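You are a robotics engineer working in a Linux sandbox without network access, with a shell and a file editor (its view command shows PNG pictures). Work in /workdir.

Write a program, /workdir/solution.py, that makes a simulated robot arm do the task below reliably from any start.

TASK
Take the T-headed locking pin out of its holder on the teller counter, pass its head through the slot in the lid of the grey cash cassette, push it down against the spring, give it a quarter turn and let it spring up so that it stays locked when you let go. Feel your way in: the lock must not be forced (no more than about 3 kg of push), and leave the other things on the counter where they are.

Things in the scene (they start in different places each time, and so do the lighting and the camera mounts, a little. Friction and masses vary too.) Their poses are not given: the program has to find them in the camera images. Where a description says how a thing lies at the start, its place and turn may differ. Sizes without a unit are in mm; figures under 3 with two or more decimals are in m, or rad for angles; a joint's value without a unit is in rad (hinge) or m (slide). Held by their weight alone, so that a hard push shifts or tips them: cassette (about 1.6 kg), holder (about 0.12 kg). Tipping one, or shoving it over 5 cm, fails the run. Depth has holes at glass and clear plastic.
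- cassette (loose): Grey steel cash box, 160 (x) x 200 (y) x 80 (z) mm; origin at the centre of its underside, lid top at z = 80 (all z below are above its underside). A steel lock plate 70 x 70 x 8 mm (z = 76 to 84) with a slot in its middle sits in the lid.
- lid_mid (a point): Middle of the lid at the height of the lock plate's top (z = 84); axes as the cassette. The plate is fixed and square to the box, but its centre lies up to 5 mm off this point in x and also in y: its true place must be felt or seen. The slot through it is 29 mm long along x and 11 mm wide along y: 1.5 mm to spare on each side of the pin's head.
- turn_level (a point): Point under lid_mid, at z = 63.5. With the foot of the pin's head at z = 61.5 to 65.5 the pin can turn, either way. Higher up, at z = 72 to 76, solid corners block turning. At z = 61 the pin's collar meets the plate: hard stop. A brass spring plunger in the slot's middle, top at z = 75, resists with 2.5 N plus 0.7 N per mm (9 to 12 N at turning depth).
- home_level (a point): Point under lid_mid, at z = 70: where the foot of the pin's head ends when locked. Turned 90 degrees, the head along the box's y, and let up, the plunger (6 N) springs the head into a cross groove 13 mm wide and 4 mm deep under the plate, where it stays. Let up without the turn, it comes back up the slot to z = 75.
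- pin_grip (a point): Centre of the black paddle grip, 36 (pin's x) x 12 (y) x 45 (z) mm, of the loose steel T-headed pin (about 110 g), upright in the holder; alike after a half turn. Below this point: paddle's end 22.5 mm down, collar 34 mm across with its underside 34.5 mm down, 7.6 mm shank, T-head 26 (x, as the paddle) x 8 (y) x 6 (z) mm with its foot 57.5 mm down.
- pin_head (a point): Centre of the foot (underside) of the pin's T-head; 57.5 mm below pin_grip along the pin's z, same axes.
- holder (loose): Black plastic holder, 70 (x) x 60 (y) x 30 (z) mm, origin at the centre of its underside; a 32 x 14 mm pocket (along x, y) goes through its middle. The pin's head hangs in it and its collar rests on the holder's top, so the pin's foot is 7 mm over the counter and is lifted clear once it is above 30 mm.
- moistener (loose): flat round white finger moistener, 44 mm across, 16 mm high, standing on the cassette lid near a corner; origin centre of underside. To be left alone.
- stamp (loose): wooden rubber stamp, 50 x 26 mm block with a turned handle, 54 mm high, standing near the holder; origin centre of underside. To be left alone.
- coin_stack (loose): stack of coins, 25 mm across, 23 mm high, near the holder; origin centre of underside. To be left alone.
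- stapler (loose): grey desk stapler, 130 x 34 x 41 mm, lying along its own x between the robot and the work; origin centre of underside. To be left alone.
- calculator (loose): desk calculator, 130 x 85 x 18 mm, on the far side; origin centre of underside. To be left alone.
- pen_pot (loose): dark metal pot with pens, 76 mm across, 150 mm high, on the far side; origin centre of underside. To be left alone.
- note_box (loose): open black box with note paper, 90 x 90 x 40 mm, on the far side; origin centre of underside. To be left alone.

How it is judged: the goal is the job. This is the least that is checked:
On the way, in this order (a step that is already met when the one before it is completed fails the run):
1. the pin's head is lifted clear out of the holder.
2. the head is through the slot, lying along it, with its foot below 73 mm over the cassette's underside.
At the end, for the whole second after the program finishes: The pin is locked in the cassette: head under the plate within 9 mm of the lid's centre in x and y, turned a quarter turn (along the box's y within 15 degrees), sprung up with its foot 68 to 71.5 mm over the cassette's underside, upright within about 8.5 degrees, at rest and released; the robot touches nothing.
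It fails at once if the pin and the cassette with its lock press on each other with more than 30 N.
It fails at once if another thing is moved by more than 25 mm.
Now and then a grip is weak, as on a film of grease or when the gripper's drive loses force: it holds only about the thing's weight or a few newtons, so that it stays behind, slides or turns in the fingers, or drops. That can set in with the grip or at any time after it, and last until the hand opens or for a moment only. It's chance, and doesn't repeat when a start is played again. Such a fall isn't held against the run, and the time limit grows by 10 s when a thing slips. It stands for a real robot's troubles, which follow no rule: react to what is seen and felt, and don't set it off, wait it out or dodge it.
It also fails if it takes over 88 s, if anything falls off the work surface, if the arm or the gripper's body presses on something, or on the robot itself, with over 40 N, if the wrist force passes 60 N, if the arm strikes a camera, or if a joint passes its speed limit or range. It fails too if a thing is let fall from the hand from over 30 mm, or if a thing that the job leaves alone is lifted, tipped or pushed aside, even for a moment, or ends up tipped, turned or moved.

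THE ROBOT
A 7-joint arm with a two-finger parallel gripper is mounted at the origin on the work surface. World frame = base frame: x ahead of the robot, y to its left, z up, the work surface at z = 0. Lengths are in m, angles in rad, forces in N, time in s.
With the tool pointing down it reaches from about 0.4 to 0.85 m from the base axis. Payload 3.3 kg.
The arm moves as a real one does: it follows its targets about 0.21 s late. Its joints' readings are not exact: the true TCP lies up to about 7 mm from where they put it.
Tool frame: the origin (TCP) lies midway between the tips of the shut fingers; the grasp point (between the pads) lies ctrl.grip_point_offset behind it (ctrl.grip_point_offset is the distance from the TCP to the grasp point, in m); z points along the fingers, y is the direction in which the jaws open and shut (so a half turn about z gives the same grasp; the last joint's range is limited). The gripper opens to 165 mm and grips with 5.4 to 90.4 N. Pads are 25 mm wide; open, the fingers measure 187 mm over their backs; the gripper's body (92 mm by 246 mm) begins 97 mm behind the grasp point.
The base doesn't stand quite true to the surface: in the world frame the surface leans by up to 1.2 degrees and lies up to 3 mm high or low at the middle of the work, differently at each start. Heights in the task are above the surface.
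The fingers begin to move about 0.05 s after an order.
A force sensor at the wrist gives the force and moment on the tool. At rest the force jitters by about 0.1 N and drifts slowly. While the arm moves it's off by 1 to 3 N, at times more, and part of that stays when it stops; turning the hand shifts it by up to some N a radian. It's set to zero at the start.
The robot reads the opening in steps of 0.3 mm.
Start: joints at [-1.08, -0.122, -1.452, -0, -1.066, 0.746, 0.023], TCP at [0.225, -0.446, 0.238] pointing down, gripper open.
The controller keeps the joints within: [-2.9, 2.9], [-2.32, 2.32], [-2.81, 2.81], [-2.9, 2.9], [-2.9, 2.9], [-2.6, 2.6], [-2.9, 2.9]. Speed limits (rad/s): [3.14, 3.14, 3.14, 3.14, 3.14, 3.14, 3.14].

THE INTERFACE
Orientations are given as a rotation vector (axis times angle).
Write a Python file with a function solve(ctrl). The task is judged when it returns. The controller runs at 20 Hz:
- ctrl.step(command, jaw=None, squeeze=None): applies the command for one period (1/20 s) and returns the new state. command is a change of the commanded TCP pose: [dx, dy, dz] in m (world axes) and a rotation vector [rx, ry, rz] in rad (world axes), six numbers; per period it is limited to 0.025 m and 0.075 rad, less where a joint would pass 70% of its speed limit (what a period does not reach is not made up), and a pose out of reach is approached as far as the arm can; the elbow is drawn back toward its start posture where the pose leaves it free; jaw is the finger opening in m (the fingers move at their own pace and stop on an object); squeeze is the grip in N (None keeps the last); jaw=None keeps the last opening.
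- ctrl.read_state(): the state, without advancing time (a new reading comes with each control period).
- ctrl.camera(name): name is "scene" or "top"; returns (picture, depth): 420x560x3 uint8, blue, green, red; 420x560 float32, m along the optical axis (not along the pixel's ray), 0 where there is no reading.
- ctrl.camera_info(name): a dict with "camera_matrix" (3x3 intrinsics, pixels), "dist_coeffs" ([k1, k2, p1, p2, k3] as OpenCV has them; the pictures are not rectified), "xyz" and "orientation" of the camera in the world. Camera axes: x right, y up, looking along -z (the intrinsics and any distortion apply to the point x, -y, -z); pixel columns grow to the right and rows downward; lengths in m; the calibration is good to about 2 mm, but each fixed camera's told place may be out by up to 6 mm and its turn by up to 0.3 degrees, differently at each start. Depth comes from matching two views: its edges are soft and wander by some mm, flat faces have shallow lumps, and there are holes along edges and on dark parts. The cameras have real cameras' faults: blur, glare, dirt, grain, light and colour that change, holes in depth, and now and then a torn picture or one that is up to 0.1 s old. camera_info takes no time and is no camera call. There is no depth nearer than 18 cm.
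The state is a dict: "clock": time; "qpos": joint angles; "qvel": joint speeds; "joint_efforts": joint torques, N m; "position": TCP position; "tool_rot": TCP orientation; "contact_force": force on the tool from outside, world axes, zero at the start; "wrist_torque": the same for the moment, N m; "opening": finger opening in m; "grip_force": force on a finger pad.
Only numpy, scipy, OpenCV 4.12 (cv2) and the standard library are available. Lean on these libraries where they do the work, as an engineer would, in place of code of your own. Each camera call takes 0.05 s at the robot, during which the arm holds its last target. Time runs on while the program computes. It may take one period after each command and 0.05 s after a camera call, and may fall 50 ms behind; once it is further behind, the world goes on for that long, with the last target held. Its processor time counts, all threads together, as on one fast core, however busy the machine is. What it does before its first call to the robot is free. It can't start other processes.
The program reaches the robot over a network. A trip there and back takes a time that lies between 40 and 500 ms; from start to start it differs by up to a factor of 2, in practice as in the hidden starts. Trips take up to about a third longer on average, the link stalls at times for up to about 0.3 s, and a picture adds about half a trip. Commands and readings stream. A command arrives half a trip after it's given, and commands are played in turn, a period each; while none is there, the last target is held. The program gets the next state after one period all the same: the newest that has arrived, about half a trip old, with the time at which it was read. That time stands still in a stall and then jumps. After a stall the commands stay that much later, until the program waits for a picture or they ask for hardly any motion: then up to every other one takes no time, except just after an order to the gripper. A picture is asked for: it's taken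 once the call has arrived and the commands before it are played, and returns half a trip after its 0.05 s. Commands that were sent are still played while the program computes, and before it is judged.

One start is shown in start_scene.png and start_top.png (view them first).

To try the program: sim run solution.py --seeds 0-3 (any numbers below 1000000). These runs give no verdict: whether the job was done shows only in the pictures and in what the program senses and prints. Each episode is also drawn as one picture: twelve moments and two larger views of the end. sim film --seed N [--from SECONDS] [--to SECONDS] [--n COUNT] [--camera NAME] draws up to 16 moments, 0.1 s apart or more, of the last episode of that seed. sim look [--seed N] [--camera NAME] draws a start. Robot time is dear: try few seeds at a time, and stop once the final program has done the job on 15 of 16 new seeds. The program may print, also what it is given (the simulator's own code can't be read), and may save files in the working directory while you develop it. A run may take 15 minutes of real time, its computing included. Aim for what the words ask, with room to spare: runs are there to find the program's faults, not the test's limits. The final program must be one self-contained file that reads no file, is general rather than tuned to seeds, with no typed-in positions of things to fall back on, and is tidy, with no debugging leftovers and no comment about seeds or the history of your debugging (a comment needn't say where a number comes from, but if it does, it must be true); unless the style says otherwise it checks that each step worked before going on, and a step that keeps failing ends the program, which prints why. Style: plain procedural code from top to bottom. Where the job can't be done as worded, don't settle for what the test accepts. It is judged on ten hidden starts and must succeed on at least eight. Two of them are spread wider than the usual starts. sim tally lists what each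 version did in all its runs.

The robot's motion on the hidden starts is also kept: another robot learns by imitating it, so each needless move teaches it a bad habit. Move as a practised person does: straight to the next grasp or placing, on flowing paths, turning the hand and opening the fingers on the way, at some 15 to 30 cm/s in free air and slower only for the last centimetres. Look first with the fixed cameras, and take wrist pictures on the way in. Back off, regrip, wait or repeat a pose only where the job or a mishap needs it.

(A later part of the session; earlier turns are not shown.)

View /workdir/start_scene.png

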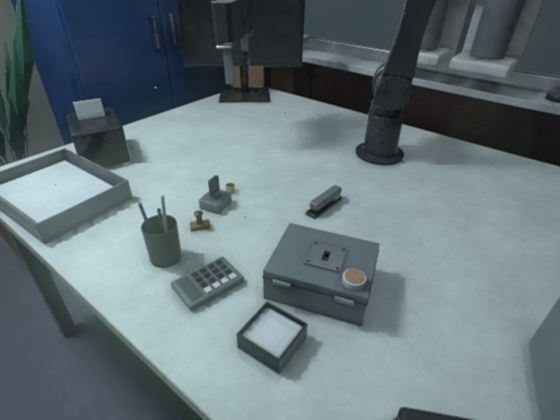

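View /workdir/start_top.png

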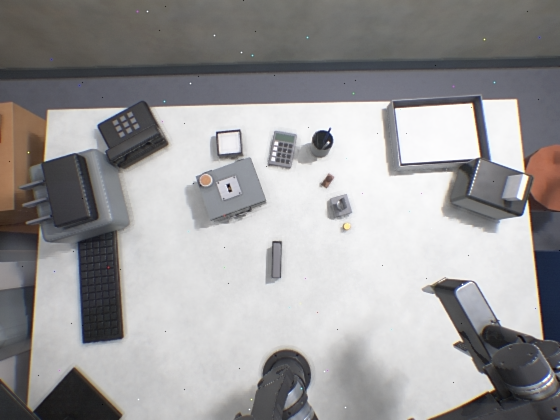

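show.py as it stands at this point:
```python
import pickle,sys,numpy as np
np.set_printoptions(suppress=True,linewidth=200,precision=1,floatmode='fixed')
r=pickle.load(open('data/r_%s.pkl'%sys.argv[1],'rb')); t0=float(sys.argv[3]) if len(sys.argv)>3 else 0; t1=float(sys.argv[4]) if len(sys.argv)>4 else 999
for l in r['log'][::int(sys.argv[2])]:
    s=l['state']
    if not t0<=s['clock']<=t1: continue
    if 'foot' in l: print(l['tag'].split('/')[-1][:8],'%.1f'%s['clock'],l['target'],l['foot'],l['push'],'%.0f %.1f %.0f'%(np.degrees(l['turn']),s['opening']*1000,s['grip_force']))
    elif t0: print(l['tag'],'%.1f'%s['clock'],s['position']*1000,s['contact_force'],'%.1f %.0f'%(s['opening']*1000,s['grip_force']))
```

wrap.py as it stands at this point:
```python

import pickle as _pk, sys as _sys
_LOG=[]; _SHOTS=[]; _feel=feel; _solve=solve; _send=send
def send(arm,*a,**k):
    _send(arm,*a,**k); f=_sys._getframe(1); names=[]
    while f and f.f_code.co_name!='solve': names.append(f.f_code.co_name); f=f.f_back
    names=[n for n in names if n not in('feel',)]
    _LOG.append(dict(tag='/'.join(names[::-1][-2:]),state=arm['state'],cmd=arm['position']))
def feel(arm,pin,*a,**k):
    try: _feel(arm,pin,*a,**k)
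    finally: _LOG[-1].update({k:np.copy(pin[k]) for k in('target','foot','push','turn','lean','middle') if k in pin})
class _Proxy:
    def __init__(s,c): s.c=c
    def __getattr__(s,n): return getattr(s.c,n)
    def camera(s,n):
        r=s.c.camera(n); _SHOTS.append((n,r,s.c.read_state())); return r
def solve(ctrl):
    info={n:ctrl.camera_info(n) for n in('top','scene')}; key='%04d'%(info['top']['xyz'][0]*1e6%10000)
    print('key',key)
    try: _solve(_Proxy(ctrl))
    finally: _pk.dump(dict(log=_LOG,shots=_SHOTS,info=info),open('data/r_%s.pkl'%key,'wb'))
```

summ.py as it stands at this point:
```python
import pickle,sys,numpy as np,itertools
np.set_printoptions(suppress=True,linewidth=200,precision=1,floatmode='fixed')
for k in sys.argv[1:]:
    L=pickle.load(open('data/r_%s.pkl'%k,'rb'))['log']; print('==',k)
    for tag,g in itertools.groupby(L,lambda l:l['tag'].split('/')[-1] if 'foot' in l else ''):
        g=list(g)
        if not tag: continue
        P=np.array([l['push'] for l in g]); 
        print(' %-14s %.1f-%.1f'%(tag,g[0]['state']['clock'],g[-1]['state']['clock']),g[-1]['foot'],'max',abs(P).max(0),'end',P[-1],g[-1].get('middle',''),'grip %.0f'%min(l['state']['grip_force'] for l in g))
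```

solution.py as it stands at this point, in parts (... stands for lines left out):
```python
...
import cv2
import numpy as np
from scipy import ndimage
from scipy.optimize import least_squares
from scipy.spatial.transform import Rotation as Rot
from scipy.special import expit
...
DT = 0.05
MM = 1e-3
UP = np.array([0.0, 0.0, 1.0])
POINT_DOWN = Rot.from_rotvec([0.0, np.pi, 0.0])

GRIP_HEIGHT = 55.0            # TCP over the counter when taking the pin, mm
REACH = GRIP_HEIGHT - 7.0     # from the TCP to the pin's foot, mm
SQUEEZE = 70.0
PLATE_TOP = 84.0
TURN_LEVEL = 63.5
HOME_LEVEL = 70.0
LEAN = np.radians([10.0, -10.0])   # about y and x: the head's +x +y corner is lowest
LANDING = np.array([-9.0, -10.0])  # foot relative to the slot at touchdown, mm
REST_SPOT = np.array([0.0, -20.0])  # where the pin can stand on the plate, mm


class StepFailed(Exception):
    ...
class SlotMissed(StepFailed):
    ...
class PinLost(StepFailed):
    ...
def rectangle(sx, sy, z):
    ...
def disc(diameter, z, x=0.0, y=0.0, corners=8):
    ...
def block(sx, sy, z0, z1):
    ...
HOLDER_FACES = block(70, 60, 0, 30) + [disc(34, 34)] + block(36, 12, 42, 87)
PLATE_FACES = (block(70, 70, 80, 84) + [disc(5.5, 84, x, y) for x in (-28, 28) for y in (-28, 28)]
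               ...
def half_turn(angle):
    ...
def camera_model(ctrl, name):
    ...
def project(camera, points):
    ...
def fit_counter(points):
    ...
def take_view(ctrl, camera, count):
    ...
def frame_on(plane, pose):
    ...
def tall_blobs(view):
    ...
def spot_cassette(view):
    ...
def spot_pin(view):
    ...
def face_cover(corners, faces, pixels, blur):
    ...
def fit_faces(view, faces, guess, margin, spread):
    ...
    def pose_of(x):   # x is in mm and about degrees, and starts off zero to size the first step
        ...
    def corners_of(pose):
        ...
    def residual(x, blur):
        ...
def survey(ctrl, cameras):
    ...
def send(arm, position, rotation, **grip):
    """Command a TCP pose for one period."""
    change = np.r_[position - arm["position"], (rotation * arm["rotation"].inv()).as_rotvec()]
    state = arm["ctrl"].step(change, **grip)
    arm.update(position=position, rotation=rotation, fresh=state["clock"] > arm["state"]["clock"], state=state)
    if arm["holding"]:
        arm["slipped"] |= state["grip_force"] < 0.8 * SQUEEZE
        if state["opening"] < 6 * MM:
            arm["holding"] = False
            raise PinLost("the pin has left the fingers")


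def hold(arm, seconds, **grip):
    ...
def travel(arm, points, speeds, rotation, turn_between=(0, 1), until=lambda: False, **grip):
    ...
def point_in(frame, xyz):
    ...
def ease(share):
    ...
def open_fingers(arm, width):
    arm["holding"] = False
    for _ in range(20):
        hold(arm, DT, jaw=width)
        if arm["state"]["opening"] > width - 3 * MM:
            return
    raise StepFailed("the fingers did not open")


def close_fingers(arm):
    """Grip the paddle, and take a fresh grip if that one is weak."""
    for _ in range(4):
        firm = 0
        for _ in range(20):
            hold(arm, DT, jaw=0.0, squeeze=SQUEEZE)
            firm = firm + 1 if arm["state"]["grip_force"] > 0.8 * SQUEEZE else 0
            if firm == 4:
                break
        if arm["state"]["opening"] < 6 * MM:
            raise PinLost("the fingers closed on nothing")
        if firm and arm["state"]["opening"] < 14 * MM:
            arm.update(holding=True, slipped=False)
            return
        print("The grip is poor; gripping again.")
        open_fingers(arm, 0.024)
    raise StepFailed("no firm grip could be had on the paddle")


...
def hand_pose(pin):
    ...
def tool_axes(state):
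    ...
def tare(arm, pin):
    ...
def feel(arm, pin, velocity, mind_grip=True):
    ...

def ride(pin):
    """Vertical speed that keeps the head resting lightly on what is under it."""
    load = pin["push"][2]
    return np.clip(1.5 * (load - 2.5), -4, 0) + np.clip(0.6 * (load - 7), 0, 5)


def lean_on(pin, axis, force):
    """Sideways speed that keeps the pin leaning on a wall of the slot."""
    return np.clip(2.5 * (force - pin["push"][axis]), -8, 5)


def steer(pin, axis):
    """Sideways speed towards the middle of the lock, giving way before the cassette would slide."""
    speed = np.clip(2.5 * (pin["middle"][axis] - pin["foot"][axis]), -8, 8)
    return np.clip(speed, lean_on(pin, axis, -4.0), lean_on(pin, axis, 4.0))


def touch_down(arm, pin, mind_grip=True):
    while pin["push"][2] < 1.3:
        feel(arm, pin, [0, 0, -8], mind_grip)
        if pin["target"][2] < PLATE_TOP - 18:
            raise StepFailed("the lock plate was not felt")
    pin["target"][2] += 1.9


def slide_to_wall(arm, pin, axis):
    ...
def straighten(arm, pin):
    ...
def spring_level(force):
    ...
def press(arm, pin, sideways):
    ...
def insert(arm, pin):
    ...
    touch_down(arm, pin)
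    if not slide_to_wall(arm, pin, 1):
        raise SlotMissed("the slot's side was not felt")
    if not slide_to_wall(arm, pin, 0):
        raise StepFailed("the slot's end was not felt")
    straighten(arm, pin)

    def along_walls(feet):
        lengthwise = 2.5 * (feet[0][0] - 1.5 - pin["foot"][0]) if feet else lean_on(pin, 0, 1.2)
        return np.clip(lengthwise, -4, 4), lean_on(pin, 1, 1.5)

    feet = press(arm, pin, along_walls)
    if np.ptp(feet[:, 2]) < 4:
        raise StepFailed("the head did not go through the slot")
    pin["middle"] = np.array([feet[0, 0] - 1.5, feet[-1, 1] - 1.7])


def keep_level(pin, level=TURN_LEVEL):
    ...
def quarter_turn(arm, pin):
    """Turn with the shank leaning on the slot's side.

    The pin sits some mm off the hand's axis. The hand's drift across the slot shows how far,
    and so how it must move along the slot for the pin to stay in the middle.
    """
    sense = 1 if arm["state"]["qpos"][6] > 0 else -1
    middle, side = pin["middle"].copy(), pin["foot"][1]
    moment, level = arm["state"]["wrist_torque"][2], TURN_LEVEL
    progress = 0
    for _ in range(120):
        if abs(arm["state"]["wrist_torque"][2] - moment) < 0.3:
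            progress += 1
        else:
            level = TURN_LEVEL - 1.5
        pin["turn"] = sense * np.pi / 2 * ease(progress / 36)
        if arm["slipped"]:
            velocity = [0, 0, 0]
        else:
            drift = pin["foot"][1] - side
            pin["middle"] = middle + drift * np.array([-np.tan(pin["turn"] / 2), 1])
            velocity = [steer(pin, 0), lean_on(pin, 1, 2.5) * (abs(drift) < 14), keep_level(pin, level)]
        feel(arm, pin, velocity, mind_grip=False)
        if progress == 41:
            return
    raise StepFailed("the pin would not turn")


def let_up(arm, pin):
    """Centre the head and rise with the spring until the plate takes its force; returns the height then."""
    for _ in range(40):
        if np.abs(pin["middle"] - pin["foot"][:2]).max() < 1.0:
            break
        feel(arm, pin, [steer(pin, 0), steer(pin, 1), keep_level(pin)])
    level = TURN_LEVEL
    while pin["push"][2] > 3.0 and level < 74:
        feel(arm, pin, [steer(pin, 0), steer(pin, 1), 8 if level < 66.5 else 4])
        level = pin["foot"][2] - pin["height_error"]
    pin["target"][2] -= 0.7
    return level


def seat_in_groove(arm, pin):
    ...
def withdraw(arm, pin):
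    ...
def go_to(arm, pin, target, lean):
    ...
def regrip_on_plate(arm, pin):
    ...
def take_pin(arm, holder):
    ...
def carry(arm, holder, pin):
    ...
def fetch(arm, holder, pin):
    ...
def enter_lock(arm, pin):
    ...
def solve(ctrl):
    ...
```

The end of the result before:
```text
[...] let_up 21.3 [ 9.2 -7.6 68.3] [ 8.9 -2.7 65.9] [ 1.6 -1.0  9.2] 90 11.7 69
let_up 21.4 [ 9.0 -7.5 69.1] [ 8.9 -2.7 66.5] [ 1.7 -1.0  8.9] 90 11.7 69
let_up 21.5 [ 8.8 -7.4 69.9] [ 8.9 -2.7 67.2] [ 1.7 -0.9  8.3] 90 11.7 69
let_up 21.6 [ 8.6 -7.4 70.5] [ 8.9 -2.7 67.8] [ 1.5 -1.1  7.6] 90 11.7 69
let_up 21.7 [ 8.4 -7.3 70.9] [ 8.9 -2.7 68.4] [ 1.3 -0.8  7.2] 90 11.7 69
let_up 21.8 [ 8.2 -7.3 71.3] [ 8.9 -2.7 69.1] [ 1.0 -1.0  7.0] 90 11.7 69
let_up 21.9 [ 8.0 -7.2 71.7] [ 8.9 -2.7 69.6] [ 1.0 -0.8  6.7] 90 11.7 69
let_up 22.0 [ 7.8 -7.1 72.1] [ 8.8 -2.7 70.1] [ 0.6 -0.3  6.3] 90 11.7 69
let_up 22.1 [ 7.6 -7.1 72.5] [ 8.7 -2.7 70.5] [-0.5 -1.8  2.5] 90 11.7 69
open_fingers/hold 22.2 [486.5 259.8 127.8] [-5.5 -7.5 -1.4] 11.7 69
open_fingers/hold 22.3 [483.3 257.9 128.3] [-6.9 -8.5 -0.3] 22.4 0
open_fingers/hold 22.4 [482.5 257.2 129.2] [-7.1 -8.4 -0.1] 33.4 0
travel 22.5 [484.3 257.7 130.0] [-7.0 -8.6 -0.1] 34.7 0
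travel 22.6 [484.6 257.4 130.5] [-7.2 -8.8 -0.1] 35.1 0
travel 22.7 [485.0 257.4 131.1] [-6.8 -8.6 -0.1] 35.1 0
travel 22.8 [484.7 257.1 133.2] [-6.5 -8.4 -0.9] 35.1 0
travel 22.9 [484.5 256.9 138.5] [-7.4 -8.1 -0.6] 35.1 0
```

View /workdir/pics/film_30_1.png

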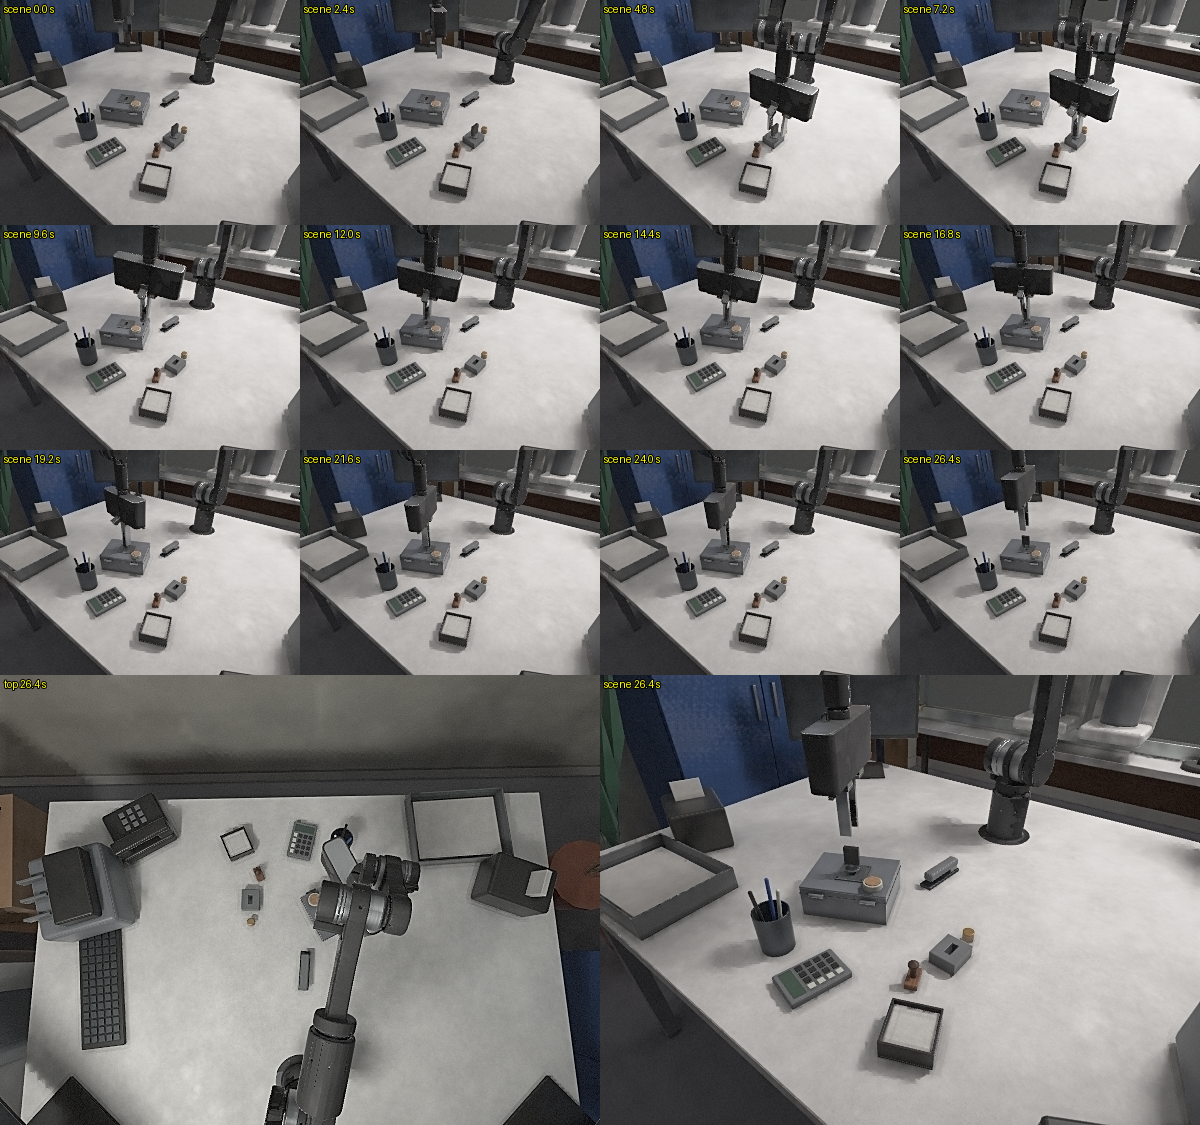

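```bash
cd /workdir; python3 - <<'E'
s=open('solution.py').read()
def rep(a,b):
    global s
    assert s.count(a)==1,a
    s=s.replace(a,b)
rep('''        firm = 0
        for _ in range(20):
            hold(arm, DT, jaw=0.0, squeeze=SQUEEZE)
            firm = firm + 1 if arm["state"]["grip_force"] > 0.8 * SQUEEZE else 0
            if firm == 4:
                break
''','''        for _ in range(25):
            hold(arm, DT, jaw=0.0, squeeze=SQUEEZE)
            if arm["state"]["opening"] < 13 * MM:
                break
        hold(arm, 0.2)
''')
rep('''if firm and arm["state"]["opening"] < 14 * MM:''','''if arm["state"]["grip_force"] > FIRM and arm["state"]["opening"] < 14 * MM:''')
rep('''< 0.8 * SQUEEZE''','< FIRM')
rep('''SQUEEZE = 70.0
''','''SQUEEZE = 70.0
FIRM = 0.9 * SQUEEZE          # a lower pad force means that the grip has gone weak
''')
rep('pin["target"][2] += 1.9','pin["target"][2] += 2.4')
rep('''    speed = np.clip(2.5 * (pin["middle"][axis] - pin["foot"][axis]), -8, 8)
    return np.clip(speed, lean_on(pin, axis, -4.0), lean_on(pin, axis, 4.0))''','''    speed = np.clip(3.0 * (pin["middle"][axis] - pin["foot"][axis]), -10, 10)
    return np.clip(speed, 4 * (-4.0 - pin["push"][axis]), 4 * (4.0 - pin["push"][axis]))''')
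rep('''def lean_on(pin, axis, force):
    """Sideways speed that keeps the pin leaning on a wall of the slot."""
    return np.clip(2.5 * (force - pin["push"][axis]), -8, 5)''','''def lean_on(pin, axis, force):
    """Sideways speed that keeps the pin leaning on a wall of the slot."""
    return np.clip(2.5 * (force - pin["push"][axis]), -12, 5)''')
rep('''    def along_walls(feet):
        lengthwise = 2.5 * (feet[0][0] - 1.5 - pin["foot"][0]) if feet else lean_on(pin, 0, 1.2)
        return np.clip(lengthwise, -4, 4), lean_on(pin, 1, 1.5)

    feet = press(arm, pin, along_walls)
''','''    feet = press(arm, pin, lambda feet: (lean_on(pin, 0, 0.0 if feet else 1.2), lean_on(pin, 1, 1.5)))
''')
rep('progress / 36','progress / 42'); rep('progress == 41','progress == 46'); rep('lean_on(pin, 1, 2.5)','lean_on(pin, 1, 2.1)')
rep('.max() < 1.0:','.max() < 1.6:')
open('solution.py','w').write(s)
w=open('wrap.py').read()
w=w.replace("    try: _solve(_Proxy(ctrl))\n","    try:\n        _solve(_Proxy(ctrl))\n        for _ in range(6): ctrl.step(np.zeros(6))\n        _Proxy(ctrl).camera('scene')\n")
open('wrap.py','w').write(w)
E
cat > moved.py <<'E'
import pickle,sys,numpy as np,cv2,solution as S
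class C:
    def __init__(s,r): s.r=r; s.q={n:[x[1] for x in r['shots'] if x[0]==n] for n in('top','scene')}
    def camera_info(s,n): return s.r['info'][n]
    def camera(s,n): return s.q[n].pop(0)
tiles=[]
for k in sys.argv[1:]:
    r=pickle.load(open('data/r_%s.pkl'%k,'rb')); c=C(r); a=c.q['scene'][0][0]; b=c.q['scene'][-1][0]
    cams={n:S.camera_model(c,n) for n in('top','scene')}; holder,slot=S.survey(c,cams)
    P=np.array([S.point_in(slot,[x,y,z]) for x in(-85,85) for y in(-105,105) for z in(0,90)]); uv=S.project(cams['scene'],P)
    u0,v0=np.maximum(uv.min(0)-8,0).astype(int); u1,v1=(uv.max(0)+8).astype(int)
    e=lambda im:(lambda g:cv2.GaussianBlur(g,(0,0),.8)-cv2.GaussianBlur(g,(0,0),2.5))(np.log(im[v0:v1,u0:u1].mean(2).astype(np.float32)+10))
    try:
        _,W=cv2.findTransformECC(e(a),e(b),np.eye(2,3,dtype=np.float32),cv2.MOTION_EUCLIDEAN,(3,50,1e-4),None,1)
        ctr=np.array([(u1-u0)/2,(v1-v0)/2,1]); d=W@ctr-ctr[:2]; mm=np.linalg.norm(slot[0]-cams['scene']['xyz'])/370*1000
        print(k,'cassette moved ~%.1f mm, %.1f deg'%(np.hypot(d[0],d[1]/.6)*mm,np.degrees(W[1,0])))
    except cv2.error: print(k,'ecc fail')
    u,v=S.project(cams['scene'],S.point_in(slot,[0,0,100])[None])[0].astype(int)
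    t=b[v-40:v+40,u-40:u+40].astype(float); t=((t-t.min())/np.ptp(t))**.75*255
    t=cv2.resize(t,(320,320),interpolation=cv2.INTER_CUBIC).clip(0,255).astype(np.uint8)
    yaw=r['log'][-1]
    cv2.putText(t,k,(4,16),0,.6,(0,255,255),2); tiles.append(t)
while len(tiles)%4: tiles.append(tiles[0]*0)
cv2.imwrite('pics/ends.png',np.vstack([np.hstack(tiles[i:i+4]) for i in range(0,len(tiles),4)]))
E
cat > go.sh <<'E'
cat solution.py wrap.py $2 > dev.py; sim run dev.py --seeds $1 > out.txt; grep -v -e drawn -e printed out.txt | sed 's/peaks.*limit)://'; K=$(awk '/key/{print $2}' out.txt); python3 moved.py $K
E
sh go.sh 4-11;  python3 summ.py $(awk '/key/{print $2}' out.txt)
```

View /workdir/pics/ends.png

```text
seed 4: ran (23.27 s, 0.28 s of it while the program computed)
   {'wrist_N': 10.88, 'joint_speed': 0.36}
    key 0266
    level 69.84611934358759
    The pin is locked.
seed 5: ran (26.11 s, 0.24 s of it while the program computed)
   {'wrist_N': 10.59, 'joint_speed': 0.35}
    key 5444
    level 70.67366735417359
    The pin is locked.
seed 6: ran (24.41 s, 0.29 s of it while the program computed)
   {'wrist_N': 11.27, 'joint_speed': 0.35}
    key 9310
    level 69.41895263388412
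    The pin is locked.
seed 7: ran (24.58 s, 0.27 s of it while the program computed)
   {'wrist_N': 9.89, 'joint_speed': 0.35}
    key 0963
    level 70.35685819190857
    The pin is locked.
seed 8: ran (25.67 s, 0.23 s of it while the program computed)
   {'wrist_N': 10.22, 'joint_speed': 0.35}
    key 3075
    The grip is poor; gripping again.
    level 69.78485118635263
    The pin is locked.
seed 9: ran (23.91 s, 0.22 s of it while the program computed)
   {'wrist_N': 10.09, 'joint_speed': 0.35}
    key 1073
    level 70.14319757329085
    The pin is locked.
seed 10: ran (31.89 s, 0.2 s of it while the program computed)
   {'wrist_N': 9.75, 'joint_speed': 0.35}
    key 7848
    level 69.74707188552848
    The pin is locked.
seed 11: ran (24.43 s, 0.25 s of it while the program computed)
   {'wrist_N': 10.78, 'joint_speed': 0.36}
    key 1461
    level 69.69534012331131
    The pin is locked.
8 run
0266 cassette moved ~0.3 mm, 0.0 deg
5444 cassette moved ~0.7 mm, -0.2 deg
9310 cassette moved ~7.7 mm, -1.2 deg
0963 cassette moved ~1.0 mm, -0.0 deg
3075 cassette moved ~0.8 mm, 0.0 deg
1073 cassette moved ~0.4 mm, 0.0 deg
7848 cassette moved ~0.6 mm, -0.0 deg
1461 cassette moved ~0.7 mm, 0.0 deg
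== 0266
 touch_down     7.5-8.6 [ -8.9 -11.2  89.5] max [0.5 0.3 2.3] end [0.0 0.0 2.3]  grip 70
 slide_to_wall  8.7-13.2 [ 3.9  0.8 83.9] max [1.9 3.9 8.8] end [1.9 0.4 0.5]  grip 70
 straighten     13.3-14.2 [ 4.3  1.2 81.8] max [3.2 1.9 1.4] end [ 0.9  0.5 -0.0]  grip 70
 press          14.3-16.2 [ 4.2  1.7 66.4] max [ 1.1  4.9 10.5] end [ 0.3  2.2 10.5]  grip 70
 quarter_turn   16.2-18.5 [ 7.0 -5.6 66.0] max [ 2.1  6.2 11.1] end [ 1.0  2.7 10.5] [ 9.9 -7.2] grip 70
 let_up         18.5-20.2 [11.5 -6.6 72.6] max [ 2.2  2.4 10.6] end [-0.1 -1.5  2.0] [ 9.9 -7.2] grip 70
== 5444
 touch_down     9.6-10.8 [ -9.2 -12.6  87.3] max [0.4 0.3 1.7] end [-0.1 -0.1  1.7]  grip 69
 slide_to_wall  10.9-15.1 [ 4.5 -2.8 82.0] max [1.9 1.6 5.9] end [1.9 0.1 0.9]  grip 69
 straighten     15.1-16.1 [ 4.1 -3.4 79.7] max [3.7 2.1 1.2] end [0.2 0.3 0.2]  grip 69
 press          16.1-18.0 [ 5.3 -2.6 64.3] max [ 1.9  3.8 10.4] end [ 0.1  0.9 10.4]  grip 69
 quarter_turn   18.1-20.3 [ 1.4 -0.9 63.5] max [ 1.9  2.3 11.6] end [-0.7  1.9 10.9] [ 4.3 -2.7] grip 69
 let_up         20.4-23.1 [ 5.0 -3.5 71.0] max [ 2.7  2.2 11.6] end [-2.7 -1.4  1.0] [ 4.3 -2.7] grip 69
== 9310
 touch_down     8.0-9.2 [ -8.3 -10.8  88.5] max [0.3 0.3 2.5] end [0.0 0.0 2.5]  grip 69
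 slide_to_wall  9.3-14.1 [ 6.3  1.3 83.2] max [2.3 2.6 7.7] end [2.3 0.2 0.8]  grip 69
 straighten     14.2-15.1 [ 6.5  1.7 80.9] max [3.7 2.1 1.6] end [0.6 0.8 0.3]  grip 69
 press          15.2-16.9 [ 6.5  2.0 67.2] max [ 0.8  4.6 10.6] end [ 0.0  2.2 10.6]  grip 69
 quarter_turn   16.9-19.2 [ 4.1  0.4 66.8] max [ 1.7  3.4 11.0] end [ 1.2  2.3 10.2] [ 6.4 -1.3] grip 69
 let_up         19.2-21.3 [ 7.7 -1.2 73.0] max [ 2.6  3.2 10.6] end [ 0.0 -3.2  0.2] [ 6.4 -1.3] grip 69
== 0963
 touch_down     8.7-9.9 [ -9.3 -12.3  89.6] max [0.3 0.5 2.8] end [ 0.1 -0.2  2.8]  grip 70
 slide_to_wall  9.9-13.7 [ 0.7 -5.1 84.7] max [2.0 4.6 7.6] end [2.0 0.4 0.4]  grip 70
 straighten     13.8-14.7 [ 2.2 -3.7 82.4] max [4.4 1.7 1.5] end [0.4 0.4 0.1]  grip 70
 press          14.8-16.8 [ 2.3 -3.4 66.3] max [ 1.5  4.6 10.5] end [ 0.1  1.7 10.5]  grip 70
 quarter_turn   16.9-19.1 [ 3.5  4.2 65.3] max [ 2.3  2.1 11.6] end [-0.6  0.8 10.3] [8.3 2.5] grip 70
 let_up         19.2-21.5 [ 9.7  1.7 73.0] max [ 2.6  1.9 10.7] end [-2.0 -1.5 -1.4] [8.3 2.5] grip 70
== 3075
 touch_down     8.6-9.7 [ -9.5 -10.9  89.8] max [0.3 0.4 2.4] end [ 0.2 -0.1  2.4]  grip 70
 slide_to_wall  9.8-15.1 [ 6.8  1.9 83.7] max [1.9 4.1 8.2] end [1.9 0.9 0.9]  grip 70
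 straighten     15.2-16.1 [ 7.3  1.4 81.7] max [3.2 1.7 1.6] end [ 0.9 -0.6 -0.1]  grip 70
 press          16.1-18.1 [ 8.4  3.8 67.7] max [ 1.4  4.0 10.4] end [ 0.1  1.6 10.4]  grip 70
 quarter_turn   18.1-20.4 [ 5.4  2.2 67.0] max [ 2.4  4.8 11.6] end [-1.0  2.2 10.5] [7.6 0.5] grip 70
 let_up         20.4-22.6 [ 9.3  0.4 73.7] max [ 1.9  2.2 10.9] end [-1.2 -1.9  1.5] [7.6 0.5] grip 70
== 1073
 touch_down     8.1-9.3 [ -8.8 -11.0  88.8] max [0.5 0.3 2.6] end [ 0.2 -0.3  2.6]  grip 70
 slide_to_wall  9.4-12.5 [ 1.6 -6.5 84.1] max [1.5 4.6 6.9] end [1.5 0.5 0.7]  grip 70
 straighten     12.6-13.5 [ 2.6 -6.2 82.0] max [4.9 1.7 2.3] end [0.7 0.6 0.5]  grip 70
 press          13.6-15.6 [ 1.3 -5.2 66.7] max [ 1.4  2.5 10.6] end [ 0.5  0.7 10.6]  grip 70
 quarter_turn   15.6-17.9 [-0.3 -4.4 66.3] max [ 1.3  3.0 11.7] end [ 1.3  2.0 10.6] [ 0.6 -6.1] grip 70
 let_up         17.9-20.8 [ 1.4 -6.7 73.2] max [ 2.2  2.2 11.0] end [-0.8 -1.7  0.6] [ 0.6 -6.1] grip 70
== 7848
 touch_down     7.8-12.1 [  0.4 -21.4  89.9] max [0.3 0.7 2.3] end [-0.0 -0.5  2.3]  grip 70
 touch_down     15.1-16.5 [ -8.6 -11.5  87.1] max [0.4 0.6 1.6] end [0.1 0.3 1.6]  grip 70
 slide_to_wall  16.6-21.1 [ 9.3 -4.0 82.9] max [ 2.4  2.6 10.7] end [2.4 0.3 1.0]  grip 70
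 straighten     21.2-22.1 [ 9.2 -3.3 81.2] max [3.9 1.6 1.7] end [-0.2  1.0  0.5]  grip 70
 press          22.2-24.3 [ 9.3 -2.9 66.6] max [ 0.9  3.7 10.4] end [-0.5  2.1 10.4]  grip 70
 quarter_turn   24.3-26.6 [ 5.9 -1.0 66.1] max [ 0.9  3.0 11.3] end [-0.1  2.3  9.9] [ 5.8 -2.7] grip 70
 let_up         26.6-28.9 [ 5.1 -4.0 72.4] max [ 1.2  2.0 10.4] end [-1.2 -2.0  2.8] [ 5.8 -2.7] grip 70
== 1461
 touch_down     7.4-8.5 [-10.2 -11.3  88.4] max [0.4 0.3 2.7] end [-0.2  0.0  2.7]  grip 70
 slide_to_wall  8.6-13.9 [ 3.4  6.4 83.2] max [1.3 3.1 9.2] end [1.3 0.3 0.4]  grip 70
 straighten     13.9-14.9 [ 3.7  7.0 81.0] max [2.4 1.5 1.4] end [ 0.5 -0.1  0.7]  grip 70
 press          14.9-17.3 [ 4.5  7.7 66.1] max [ 1.5  4.8 10.4] end [-0.0  2.0 10.4]  grip 70
 quarter_turn   17.4-19.6 [ 6.1  0.7 65.3] max [ 2.5  5.7 11.5] end [ 2.2  1.7 10.7] [ 9.2 -1.0] grip 70
 let_up         19.6-21.5 [10.4 -0.3 71.9] max [ 3.0  2.5 10.7] end [-0.9 -2.3  2.4] [ 9.2 -1.0] grip 70
```

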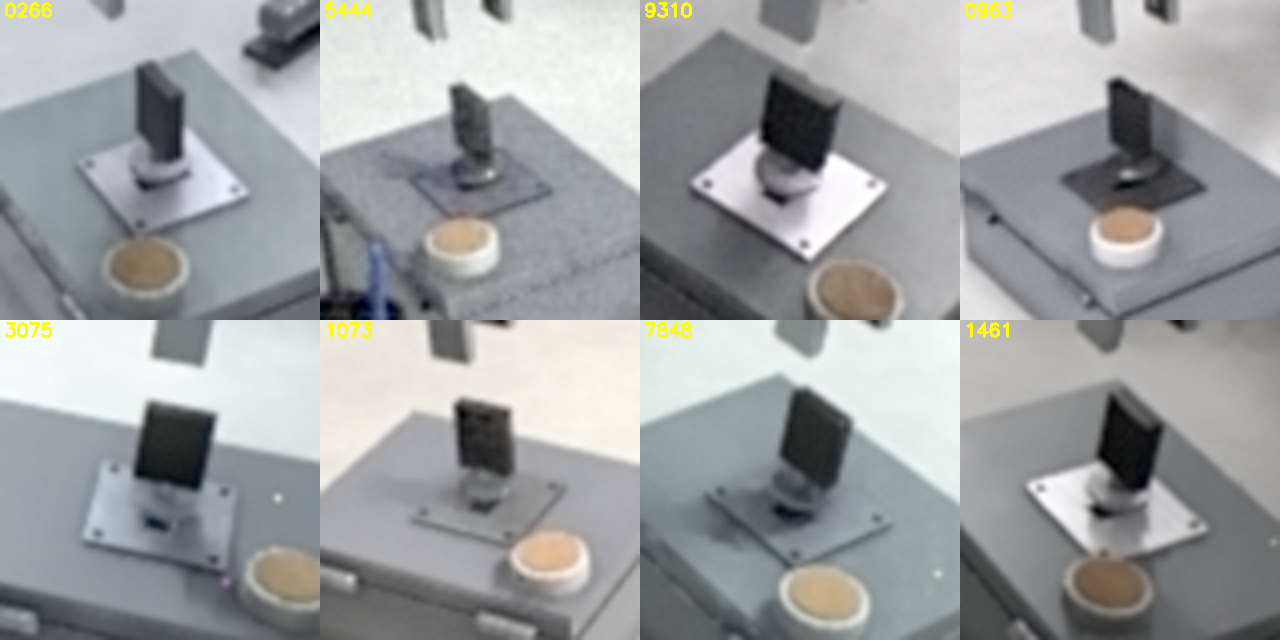

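```bash
cd /workdir; python3 show.py 7848 3 4.5 15.5 | awk 'NR<28 || NR>45'; python3 - <<'E'
import pickle,cv2,numpy as np
r=pickle.load(open('data/r_9310.pkl','rb')); s=[x[1][0] for x in r['shots'] if x[0]=='scene']
d=lambda a,b:np.dstack([a.mean(2),b.mean(2),b.mean(2)]).astype(np.uint8)
cv2.imwrite('pics/d.png',cv2.resize(np.hstack([d(s[0],s[-1])[130:380,130:480],d(s[1],s[-1])[130:380,130:480]]),None,fx=2.6,fy=2.6))
E
```

View /workdir/pics/d.png

```text
carry/travel 4.5 [ 507.2 -199.3   57.5] [ 1.1 -2.5  0.3] 12.0 8
carry/travel 4.7 [ 506.8 -199.0   60.7] [ 1.0 -2.3 -2.2] 12.0 8
carry/travel 4.8 [ 507.3 -199.0   74.3] [ 2.1 -2.0 -1.2] 11.7 70
carry/travel 5.0 [ 508.1 -199.7   94.3] [ 1.2 -1.7 -1.8] 11.7 70
carry/travel 5.1 [ 508.5 -200.8  119.6] [ 0.4 -2.3 -2.2] 11.7 70
carry/travel 5.3 [ 509.2 -197.2  146.2] [ 1.4 -3.5 -0.5] 11.7 70
carry/travel 5.4 [ 509.8 -180.2  165.0] [ 1.1 -4.0 -1.6] 11.7 70
carry/travel 5.6 [ 510.2 -150.5  173.1] [ 0.7 -2.6 -0.4] 11.7 70
carry/travel 5.7 [ 510.4 -111.6  176.1] [ 1.0 -2.5 -0.6] 11.7 70
carry/travel 5.9 [510.8 -67.8 178.6] [ 0.6 -1.3 -1.0] 11.7 70
carry/travel 6.0 [511.1 -24.5 179.7] [ 0.6 -0.3 -0.7] 11.7 70
carry/travel 6.2 [511.0  16.4 180.3] [-0.1 -3.6 -1.2] 11.7 70
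carry/travel 6.3 [510.4  55.8 180.8] [ 1.5 -2.5 -2.4] 11.7 70
carry/travel 6.5 [509.9 100.0 181.2] [ 0.4 -2.6 -0.5] 11.7 70
carry/travel 6.6 [509.9 141.9 181.7] [ 0.7 -1.1 -0.9] 11.7 70
carry/travel 6.8 [509.8 182.1 181.6] [ 0.0 -1.6 -0.1] 11.7 70
go_to/travel 6.9 [509.4 212.9 179.0] [ 0.3 -0.1 -0.1] 11.7 70
go_to/travel 7.1 [508.5 226.3 176.3] [ 0.3 -0.7 -2.4] 11.7 70
go_to/travel 7.2 [508.6 228.7 174.3] [ 1.2 -1.8 -1.0] 11.7 70
go_to/travel 7.4 [506.4 225.8 174.8] [-0.1 -1.2 -0.8] 11.7 70
go_to/travel 7.5 [504.4 221.6 176.2] [-0.7 -1.8 -0.1] 11.7 70
tare/hold 7.7 [503.6 219.6 176.2] [ 0.2 -1.7 -0.7] 11.7 70
touch_do 7.8 [  0.0 -20.0 118.9] [  0.1 -21.0 122.6] [-0.2 -0.4 -0.2] 0 11.7 70
touch_do 8.0 [  0.0 -20.0 117.7] [  0.3 -21.3 121.8] [-0.1 -0.1 -0.2] 0 11.7 70
touch_do 8.1 [  0.0 -20.0 116.5] [  0.4 -21.4 120.9] [ 0.1 -0.7  0.0] 0 11.7 70
touch_do 8.3 [  0.0 -20.0 115.3] [  0.4 -21.5 119.9] [-0.0 -0.5 -0.0] 0 11.7 70
touch_do 8.4 [  0.0 -20.0 114.1] [  0.4 -21.5 118.7] [-0.1 -0.4  0.1] 0 11.7 70
touch_do 11.3 [  0.0 -20.0  91.3] [  0.4 -21.4  96.0] [-0.0 -0.3  0.1] 0 11.7 70
touch_do 11.4 [  0.0 -20.0  90.1] [  0.4 -21.4  94.8] [-0.0 -0.4 -0.1] 0 11.7 70
touch_do 11.6 [  0.0 -20.0  88.9] [  0.4 -21.4  93.6] [-0.2 -0.5 -0.0] 0 11.7 70
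touch_do 11.7 [  0.0 -20.0  87.7] [  0.4 -21.4  92.4] [-0.1 -0.3  0.0] 0 11.7 70
touch_do 11.9 [  0.0 -20.0  86.5] [  0.4 -21.4  91.2] [-0.1 -0.3  0.1] 0 11.7 70
touch_do 12.0 [  0.0 -20.0  85.3] [  0.4 -21.4  90.0] [-0.2 -0.4 -0.1] 0 11.7 70
regrip_on_plate/hold 12.2 [503.1 218.6 142.3] [ 0.2 -1.3  6.1] 11.7 70
open_fingers/hold 12.3 [503.1 218.6 142.3] [-0.2 -1.5  9.8] 11.7 70
open_fingers/hold 12.5 [503.5 218.8 140.6] [ 0.0 -1.3 -0.3] 21.3 0
go_to/travel 12.6 [503.6 218.8 139.9] [ 0.2 -1.5  0.0] 23.7 0
go_to/travel 12.8 [503.5 218.8 139.9] [ 0.2 -1.4  0.0] 24.1 0
go_to/travel 12.9 [503.5 218.8 139.8] [ 0.4 -1.4  0.2] 24.1 0
close_fingers/hold 13.1 [503.2 218.8 139.4] [ 0.3 -1.2 -0.1] 24.1 0
close_fingers/hold 13.2 [503.1 218.7 139.2] [ 0.2 -1.6  1.5] 11.7 39
close_fingers/hold 13.4 [503.1 218.7 139.2] [ 0.2 -1.3  0.4] 11.7 70
go_to/travel 13.5 [503.1 218.7 139.2] [ 0.2 -1.2  0.4] 11.7 70
go_to/travel 13.7 [503.1 218.7 139.2] [ 0.0 -1.3  0.5] 11.7 70
go_to/travel 13.8 [502.9 218.6 139.2] [ 0.5 -1.3  0.1] 11.7 70
go_to/travel 14.0 [501.0 217.8 141.2] [-0.2 -1.4 -1.0] 11.7 70
go_to/travel 14.1 [502.1 218.2 144.9] [ 0.1 -1.5 -0.9] 11.7 70
go_to/travel 14.3 [503.3 218.8 147.2] [ 0.2 -1.1 -1.2] 11.7 70
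go_to/travel 14.4 [502.1 218.6 150.0] [-2.1 -2.4 -0.7] 11.7 70
go_to/travel 14.6 [503.8 222.6 150.5] [-0.6 -2.2 -0.9] 11.7 70
go_to/travel 14.7 [507.5 229.5 149.8] [ 0.2 -1.3 -0.5] 11.7 70
tare/hold 14.9 [509.2 234.3 148.5] [ 0.7 -1.3 -0.7] 11.7 70
tare/hold 15.0 [509.2 236.0 148.1] [ 0.1 -1.4 -0.9] 11.7 70
touch_do 15.2 [ -9.0 -10.0  93.2] [ -8.2 -11.1  96.9] [-0.0  0.3  0.1] 0 11.7 70
touch_do 15.3 [ -9.0 -10.0  92.0] [ -8.5 -11.4  96.6] [0.2 0.4 0.0] 0 11.7 70
touch_do 15.5 [ -9.0 -10.0  90.8] [ -8.7 -11.5  95.9] [0.1 0.3 0.0] 0 11.7 70
```

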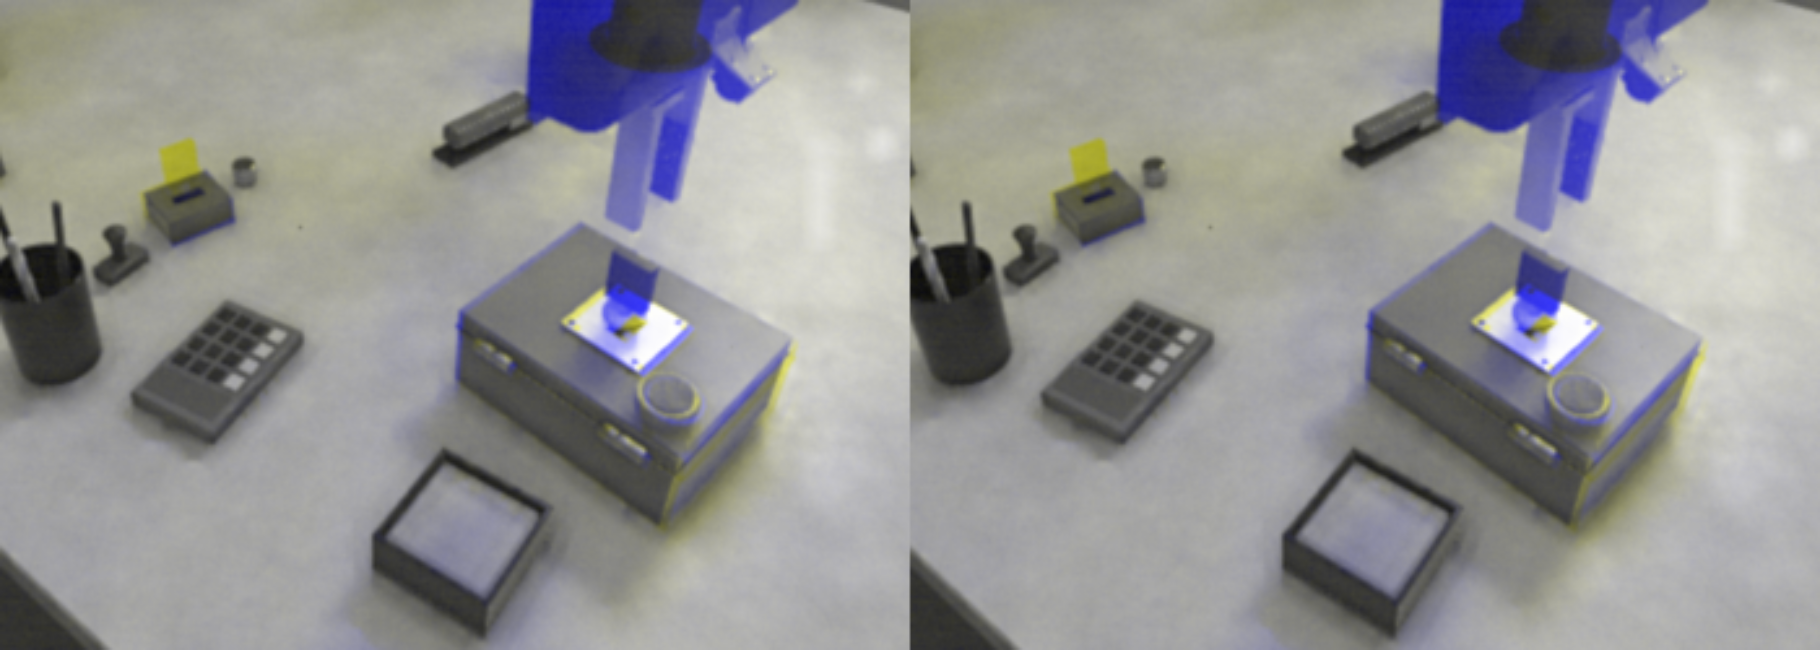

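```bash
cd /workdir; python3 show.py 9310 1 19.1 22.3
```

```text
quarter_ 19.1 [ 7.1 -1.2 64.8] [ 4.0  0.4 66.8] [1.2 2.3 9.7] 90 11.7 69
quarter_ 19.2 [ 7.4 -1.2 64.8] [ 4.1  0.4 66.8] [ 1.2  2.3 10.2] 90 11.7 69
let_up 19.2 [ 7.8 -1.5 64.8] [ 4.2  0.4 66.8] [1.1 2.6 9.8] 90 11.7 69
let_up 19.3 [ 8.1 -1.7 64.8] [ 4.3  0.4 66.8] [ 1.4  2.3 10.1] 90 11.7 69
let_up 19.3 [ 8.4 -2.0 64.9] [ 4.3  0.4 66.8] [ 1.3  2.7 10.2] 90 11.7 69
let_up 19.4 [ 8.7 -2.2 64.9] [ 4.4  0.4 66.8] [ 1.8  3.0 10.5] 90 11.7 69
let_up 19.4 [ 9.0 -2.5 64.9] [ 4.5  0.4 66.7] [ 1.8  3.1 10.6] 90 11.7 69
let_up 19.5 [ 9.3 -2.7 64.9] [ 4.5  0.4 66.7] [ 2.1  3.1 10.6] 90 11.7 69
let_up 19.5 [ 9.6 -3.0 65.0] [ 4.6  0.4 66.6] [ 2.4  2.8 10.5] 90 11.7 69
let_up 19.6 [ 9.8 -3.2 65.0] [ 4.8  0.4 66.6] [ 2.4  2.5 10.4] 90 11.7 69
let_up 19.6 [10.0 -3.5 65.0] [ 5.0  0.3 66.6] [ 2.6  2.1 10.2] 90 11.7 69
let_up 19.7 [10.3 -3.7 65.1] [ 5.3  0.3 66.6] [ 2.5  1.8 10.3] 90 11.7 69
let_up 19.7 [10.4 -4.0 65.1] [ 5.6  0.3 66.6] [ 2.3  1.8 10.2] 90 11.7 69
let_up 19.8 [10.5 -4.2 65.5] [ 5.8  0.3 66.6] [ 2.1  1.7 10.1] 90 11.7 69
let_up 19.8 [10.6 -4.4 65.9] [ 6.0  0.3 66.7] [ 2.2  1.6 10.1] 90 11.7 69
let_up 19.9 [10.7 -4.7 66.3] [ 6.0  0.3 66.7] [ 2.5  1.8 10.1] 90 11.7 69
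let_up 19.9 [10.7 -4.9 66.7] [ 6.0  0.3 66.7] [ 2.5  1.9 10.1] 90 11.7 69
let_up 20.0 [10.8 -5.2 67.1] [ 6.1  0.3 66.7] [ 2.3  1.9 10.2] 90 11.7 69
let_up 20.0 [10.8 -5.4 67.5] [ 6.2  0.3 66.7] [ 2.4  1.6 10.1] 90 11.7 69
let_up 20.1 [10.8 -5.6 67.9] [ 6.4  0.3 66.8] [2.2 1.7 9.8] 90 11.7 69
let_up 20.1 [10.8 -5.9 68.3] [ 6.6  0.3 67.0] [2.0 1.4 9.8] 90 11.7 69
let_up 20.1 [10.8 -6.1 68.7] [ 6.6  0.3 67.1] [2.1 1.3 9.8] 90 11.7 69
let_up 20.1 [10.8 -6.3 69.1] [ 6.6  0.3 67.1] [2.1 1.3 9.8] 90 11.7 69
let_up 20.1 [10.8 -6.3 69.1] [ 6.6  0.3 67.1] [2.1 1.3 9.8] 90 11.7 69
let_up 20.3 [10.8 -6.3 69.1] [ 7.3  0.2 68.0] [2.1 0.6 9.1] 90 11.7 69
let_up 20.4 [10.6 -6.6 69.5] [ 7.5  0.2 68.2] [2.1 0.3 9.1] 90 11.7 69
let_up 20.4 [10.5 -6.8 69.9] [ 7.6  0.1 68.4] [1.6 0.0 9.0] 90 11.7 69
let_up 20.5 [10.3 -7.0 70.3] [ 7.7  0.1 68.6] [ 1.8 -0.3  9.0] 90 11.7 69
let_up 20.5 [10.1 -7.2 70.7] [ 7.7  0.1 68.7] [ 1.9 -0.2  8.9] 90 11.7 69
let_up 20.6 [ 9.9 -7.4 71.1] [ 7.7  0.1 68.8] [ 1.7 -0.6  8.8] 90 11.7 69
let_up 20.6 [ 9.7 -7.6 71.5] [ 7.7  0.0 68.9] [ 1.7 -0.6  8.6] 90 11.7 69
let_up 20.7 [ 9.5 -7.8 71.9] [ 7.7  0.0 69.0] [ 1.5 -0.8  8.5] 90 11.7 69
let_up 20.7 [ 9.3 -8.0 72.3] [ 7.6  0.0 69.0] [ 1.2 -1.1  8.3] 90 11.7 69
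let_up 20.8 [ 9.1 -8.2 72.7] [ 7.6 -0.0 69.2] [ 1.2 -1.3  8.2] 90 11.7 69
let_up 20.8 [ 8.9 -8.4 73.1] [ 7.6 -0.0 69.5] [ 1.0 -1.4  8.2] 90 11.7 69
let_up 20.9 [ 8.7 -8.6 73.5] [ 7.6 -0.1 69.8] [ 0.9 -1.4  8.0] 90 11.7 69
let_up 20.9 [ 8.5 -8.8 73.9] [ 7.7 -0.2 70.2] [ 0.5 -1.7  7.6] 90 11.7 69
let_up 21.0 [ 8.3 -9.0 74.1] [ 7.7 -0.2 70.6] [ 0.7 -1.7  7.3] 90 11.7 69
let_up 21.0 [ 8.1 -9.1 74.3] [ 7.7 -0.3 71.0] [ 0.6 -1.3  6.9] 90 11.7 69
let_up 21.1 [ 7.9 -9.3 74.5] [ 7.7 -0.4 71.4] [ 0.3 -1.6  6.8] 90 11.7 69
let_up 21.1 [ 7.7 -9.4 74.7] [ 7.7 -0.5 71.8] [ 0.5 -1.5  6.3] 90 11.7 69
let_up 21.2 [ 7.5 -9.5 74.9] [ 7.7 -0.6 72.2] [ 0.4 -1.5  5.9] 90 11.7 69
let_up 21.2 [ 7.3 -9.6 75.1] [ 7.7 -0.7 72.6] [ 0.6 -2.1  5.5] 90 11.7 69
let_up 21.3 [ 7.1 -9.7 75.3] [ 7.7 -1.2 73.0] [ 0.0 -3.2  0.2] 90 11.7 69
open_fingers/hold 21.3 [596.7 250.5 125.2] [-3.9 -2.0 -3.9] 11.7 69
open_fingers/hold 21.4 [596.5 249.5 125.3] [-3.3 -1.3 -7.2] 11.7 69
open_fingers/hold 21.4 [596.0 248.0 125.4] [-3.2 -2.3 -9.5] 11.7 69
open_fingers/hold 21.5 [595.2 245.9 125.4] [ -4.2  -4.0 -11.4] 11.7 69
open_fingers/hold 21.5 [594.5 244.0 125.9] [-4.8 -5.3 -1.4] 13.8 0
open_fingers/hold 21.6 [594.7 242.7 127.7] [-4.6 -5.8  0.9] 22.4 0
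open_fingers/hold 21.6 [594.8 242.1 128.8] [-4.6 -5.3  0.5] 30.6 0
open_fingers/hold 21.7 [595.1 241.9 129.4] [-4.5 -5.0  0.5] 33.4 0
travel 21.7 [595.4 241.9 129.8] [-4.8 -5.3  0.5] 34.4 0
travel 21.8 [595.8 241.9 130.0] [-4.3 -5.2  0.3] 34.7 0
travel 21.8 [596.1 242.0 130.1] [-4.5 -5.2  0.4] 35.1 0
travel 21.9 [596.0 242.0 130.1] [-4.7 -5.3  0.1] 35.1 0
travel 21.9 [596.0 242.0 130.1] [-4.4 -5.1  0.2] 35.1 0
travel 22.0 [596.1 242.0 130.1] [-4.6 -5.0 -0.1] 35.1 0
travel 22.0 [596.1 242.1 130.1] [-4.4 -5.1 -0.1] 35.1 0
travel 22.1 [596.1 242.1 130.3] [-4.7 -5.3 -0.4] 35.1 0
travel 22.1 [596.0 242.0 130.9] [-4.6 -5.4 -0.3] 35.1 0
travel 22.2 [595.9 242.0 132.1] [-4.8 -5.2 -0.3] 35.1 0
travel 22.2 [595.8 241.9 134.1] [-4.9 -5.2 -0.5] 35.1 0
travel 22.3 [595.7 241.9 137.2] [-5.1 -5.1 -1.0] 35.1 0
```

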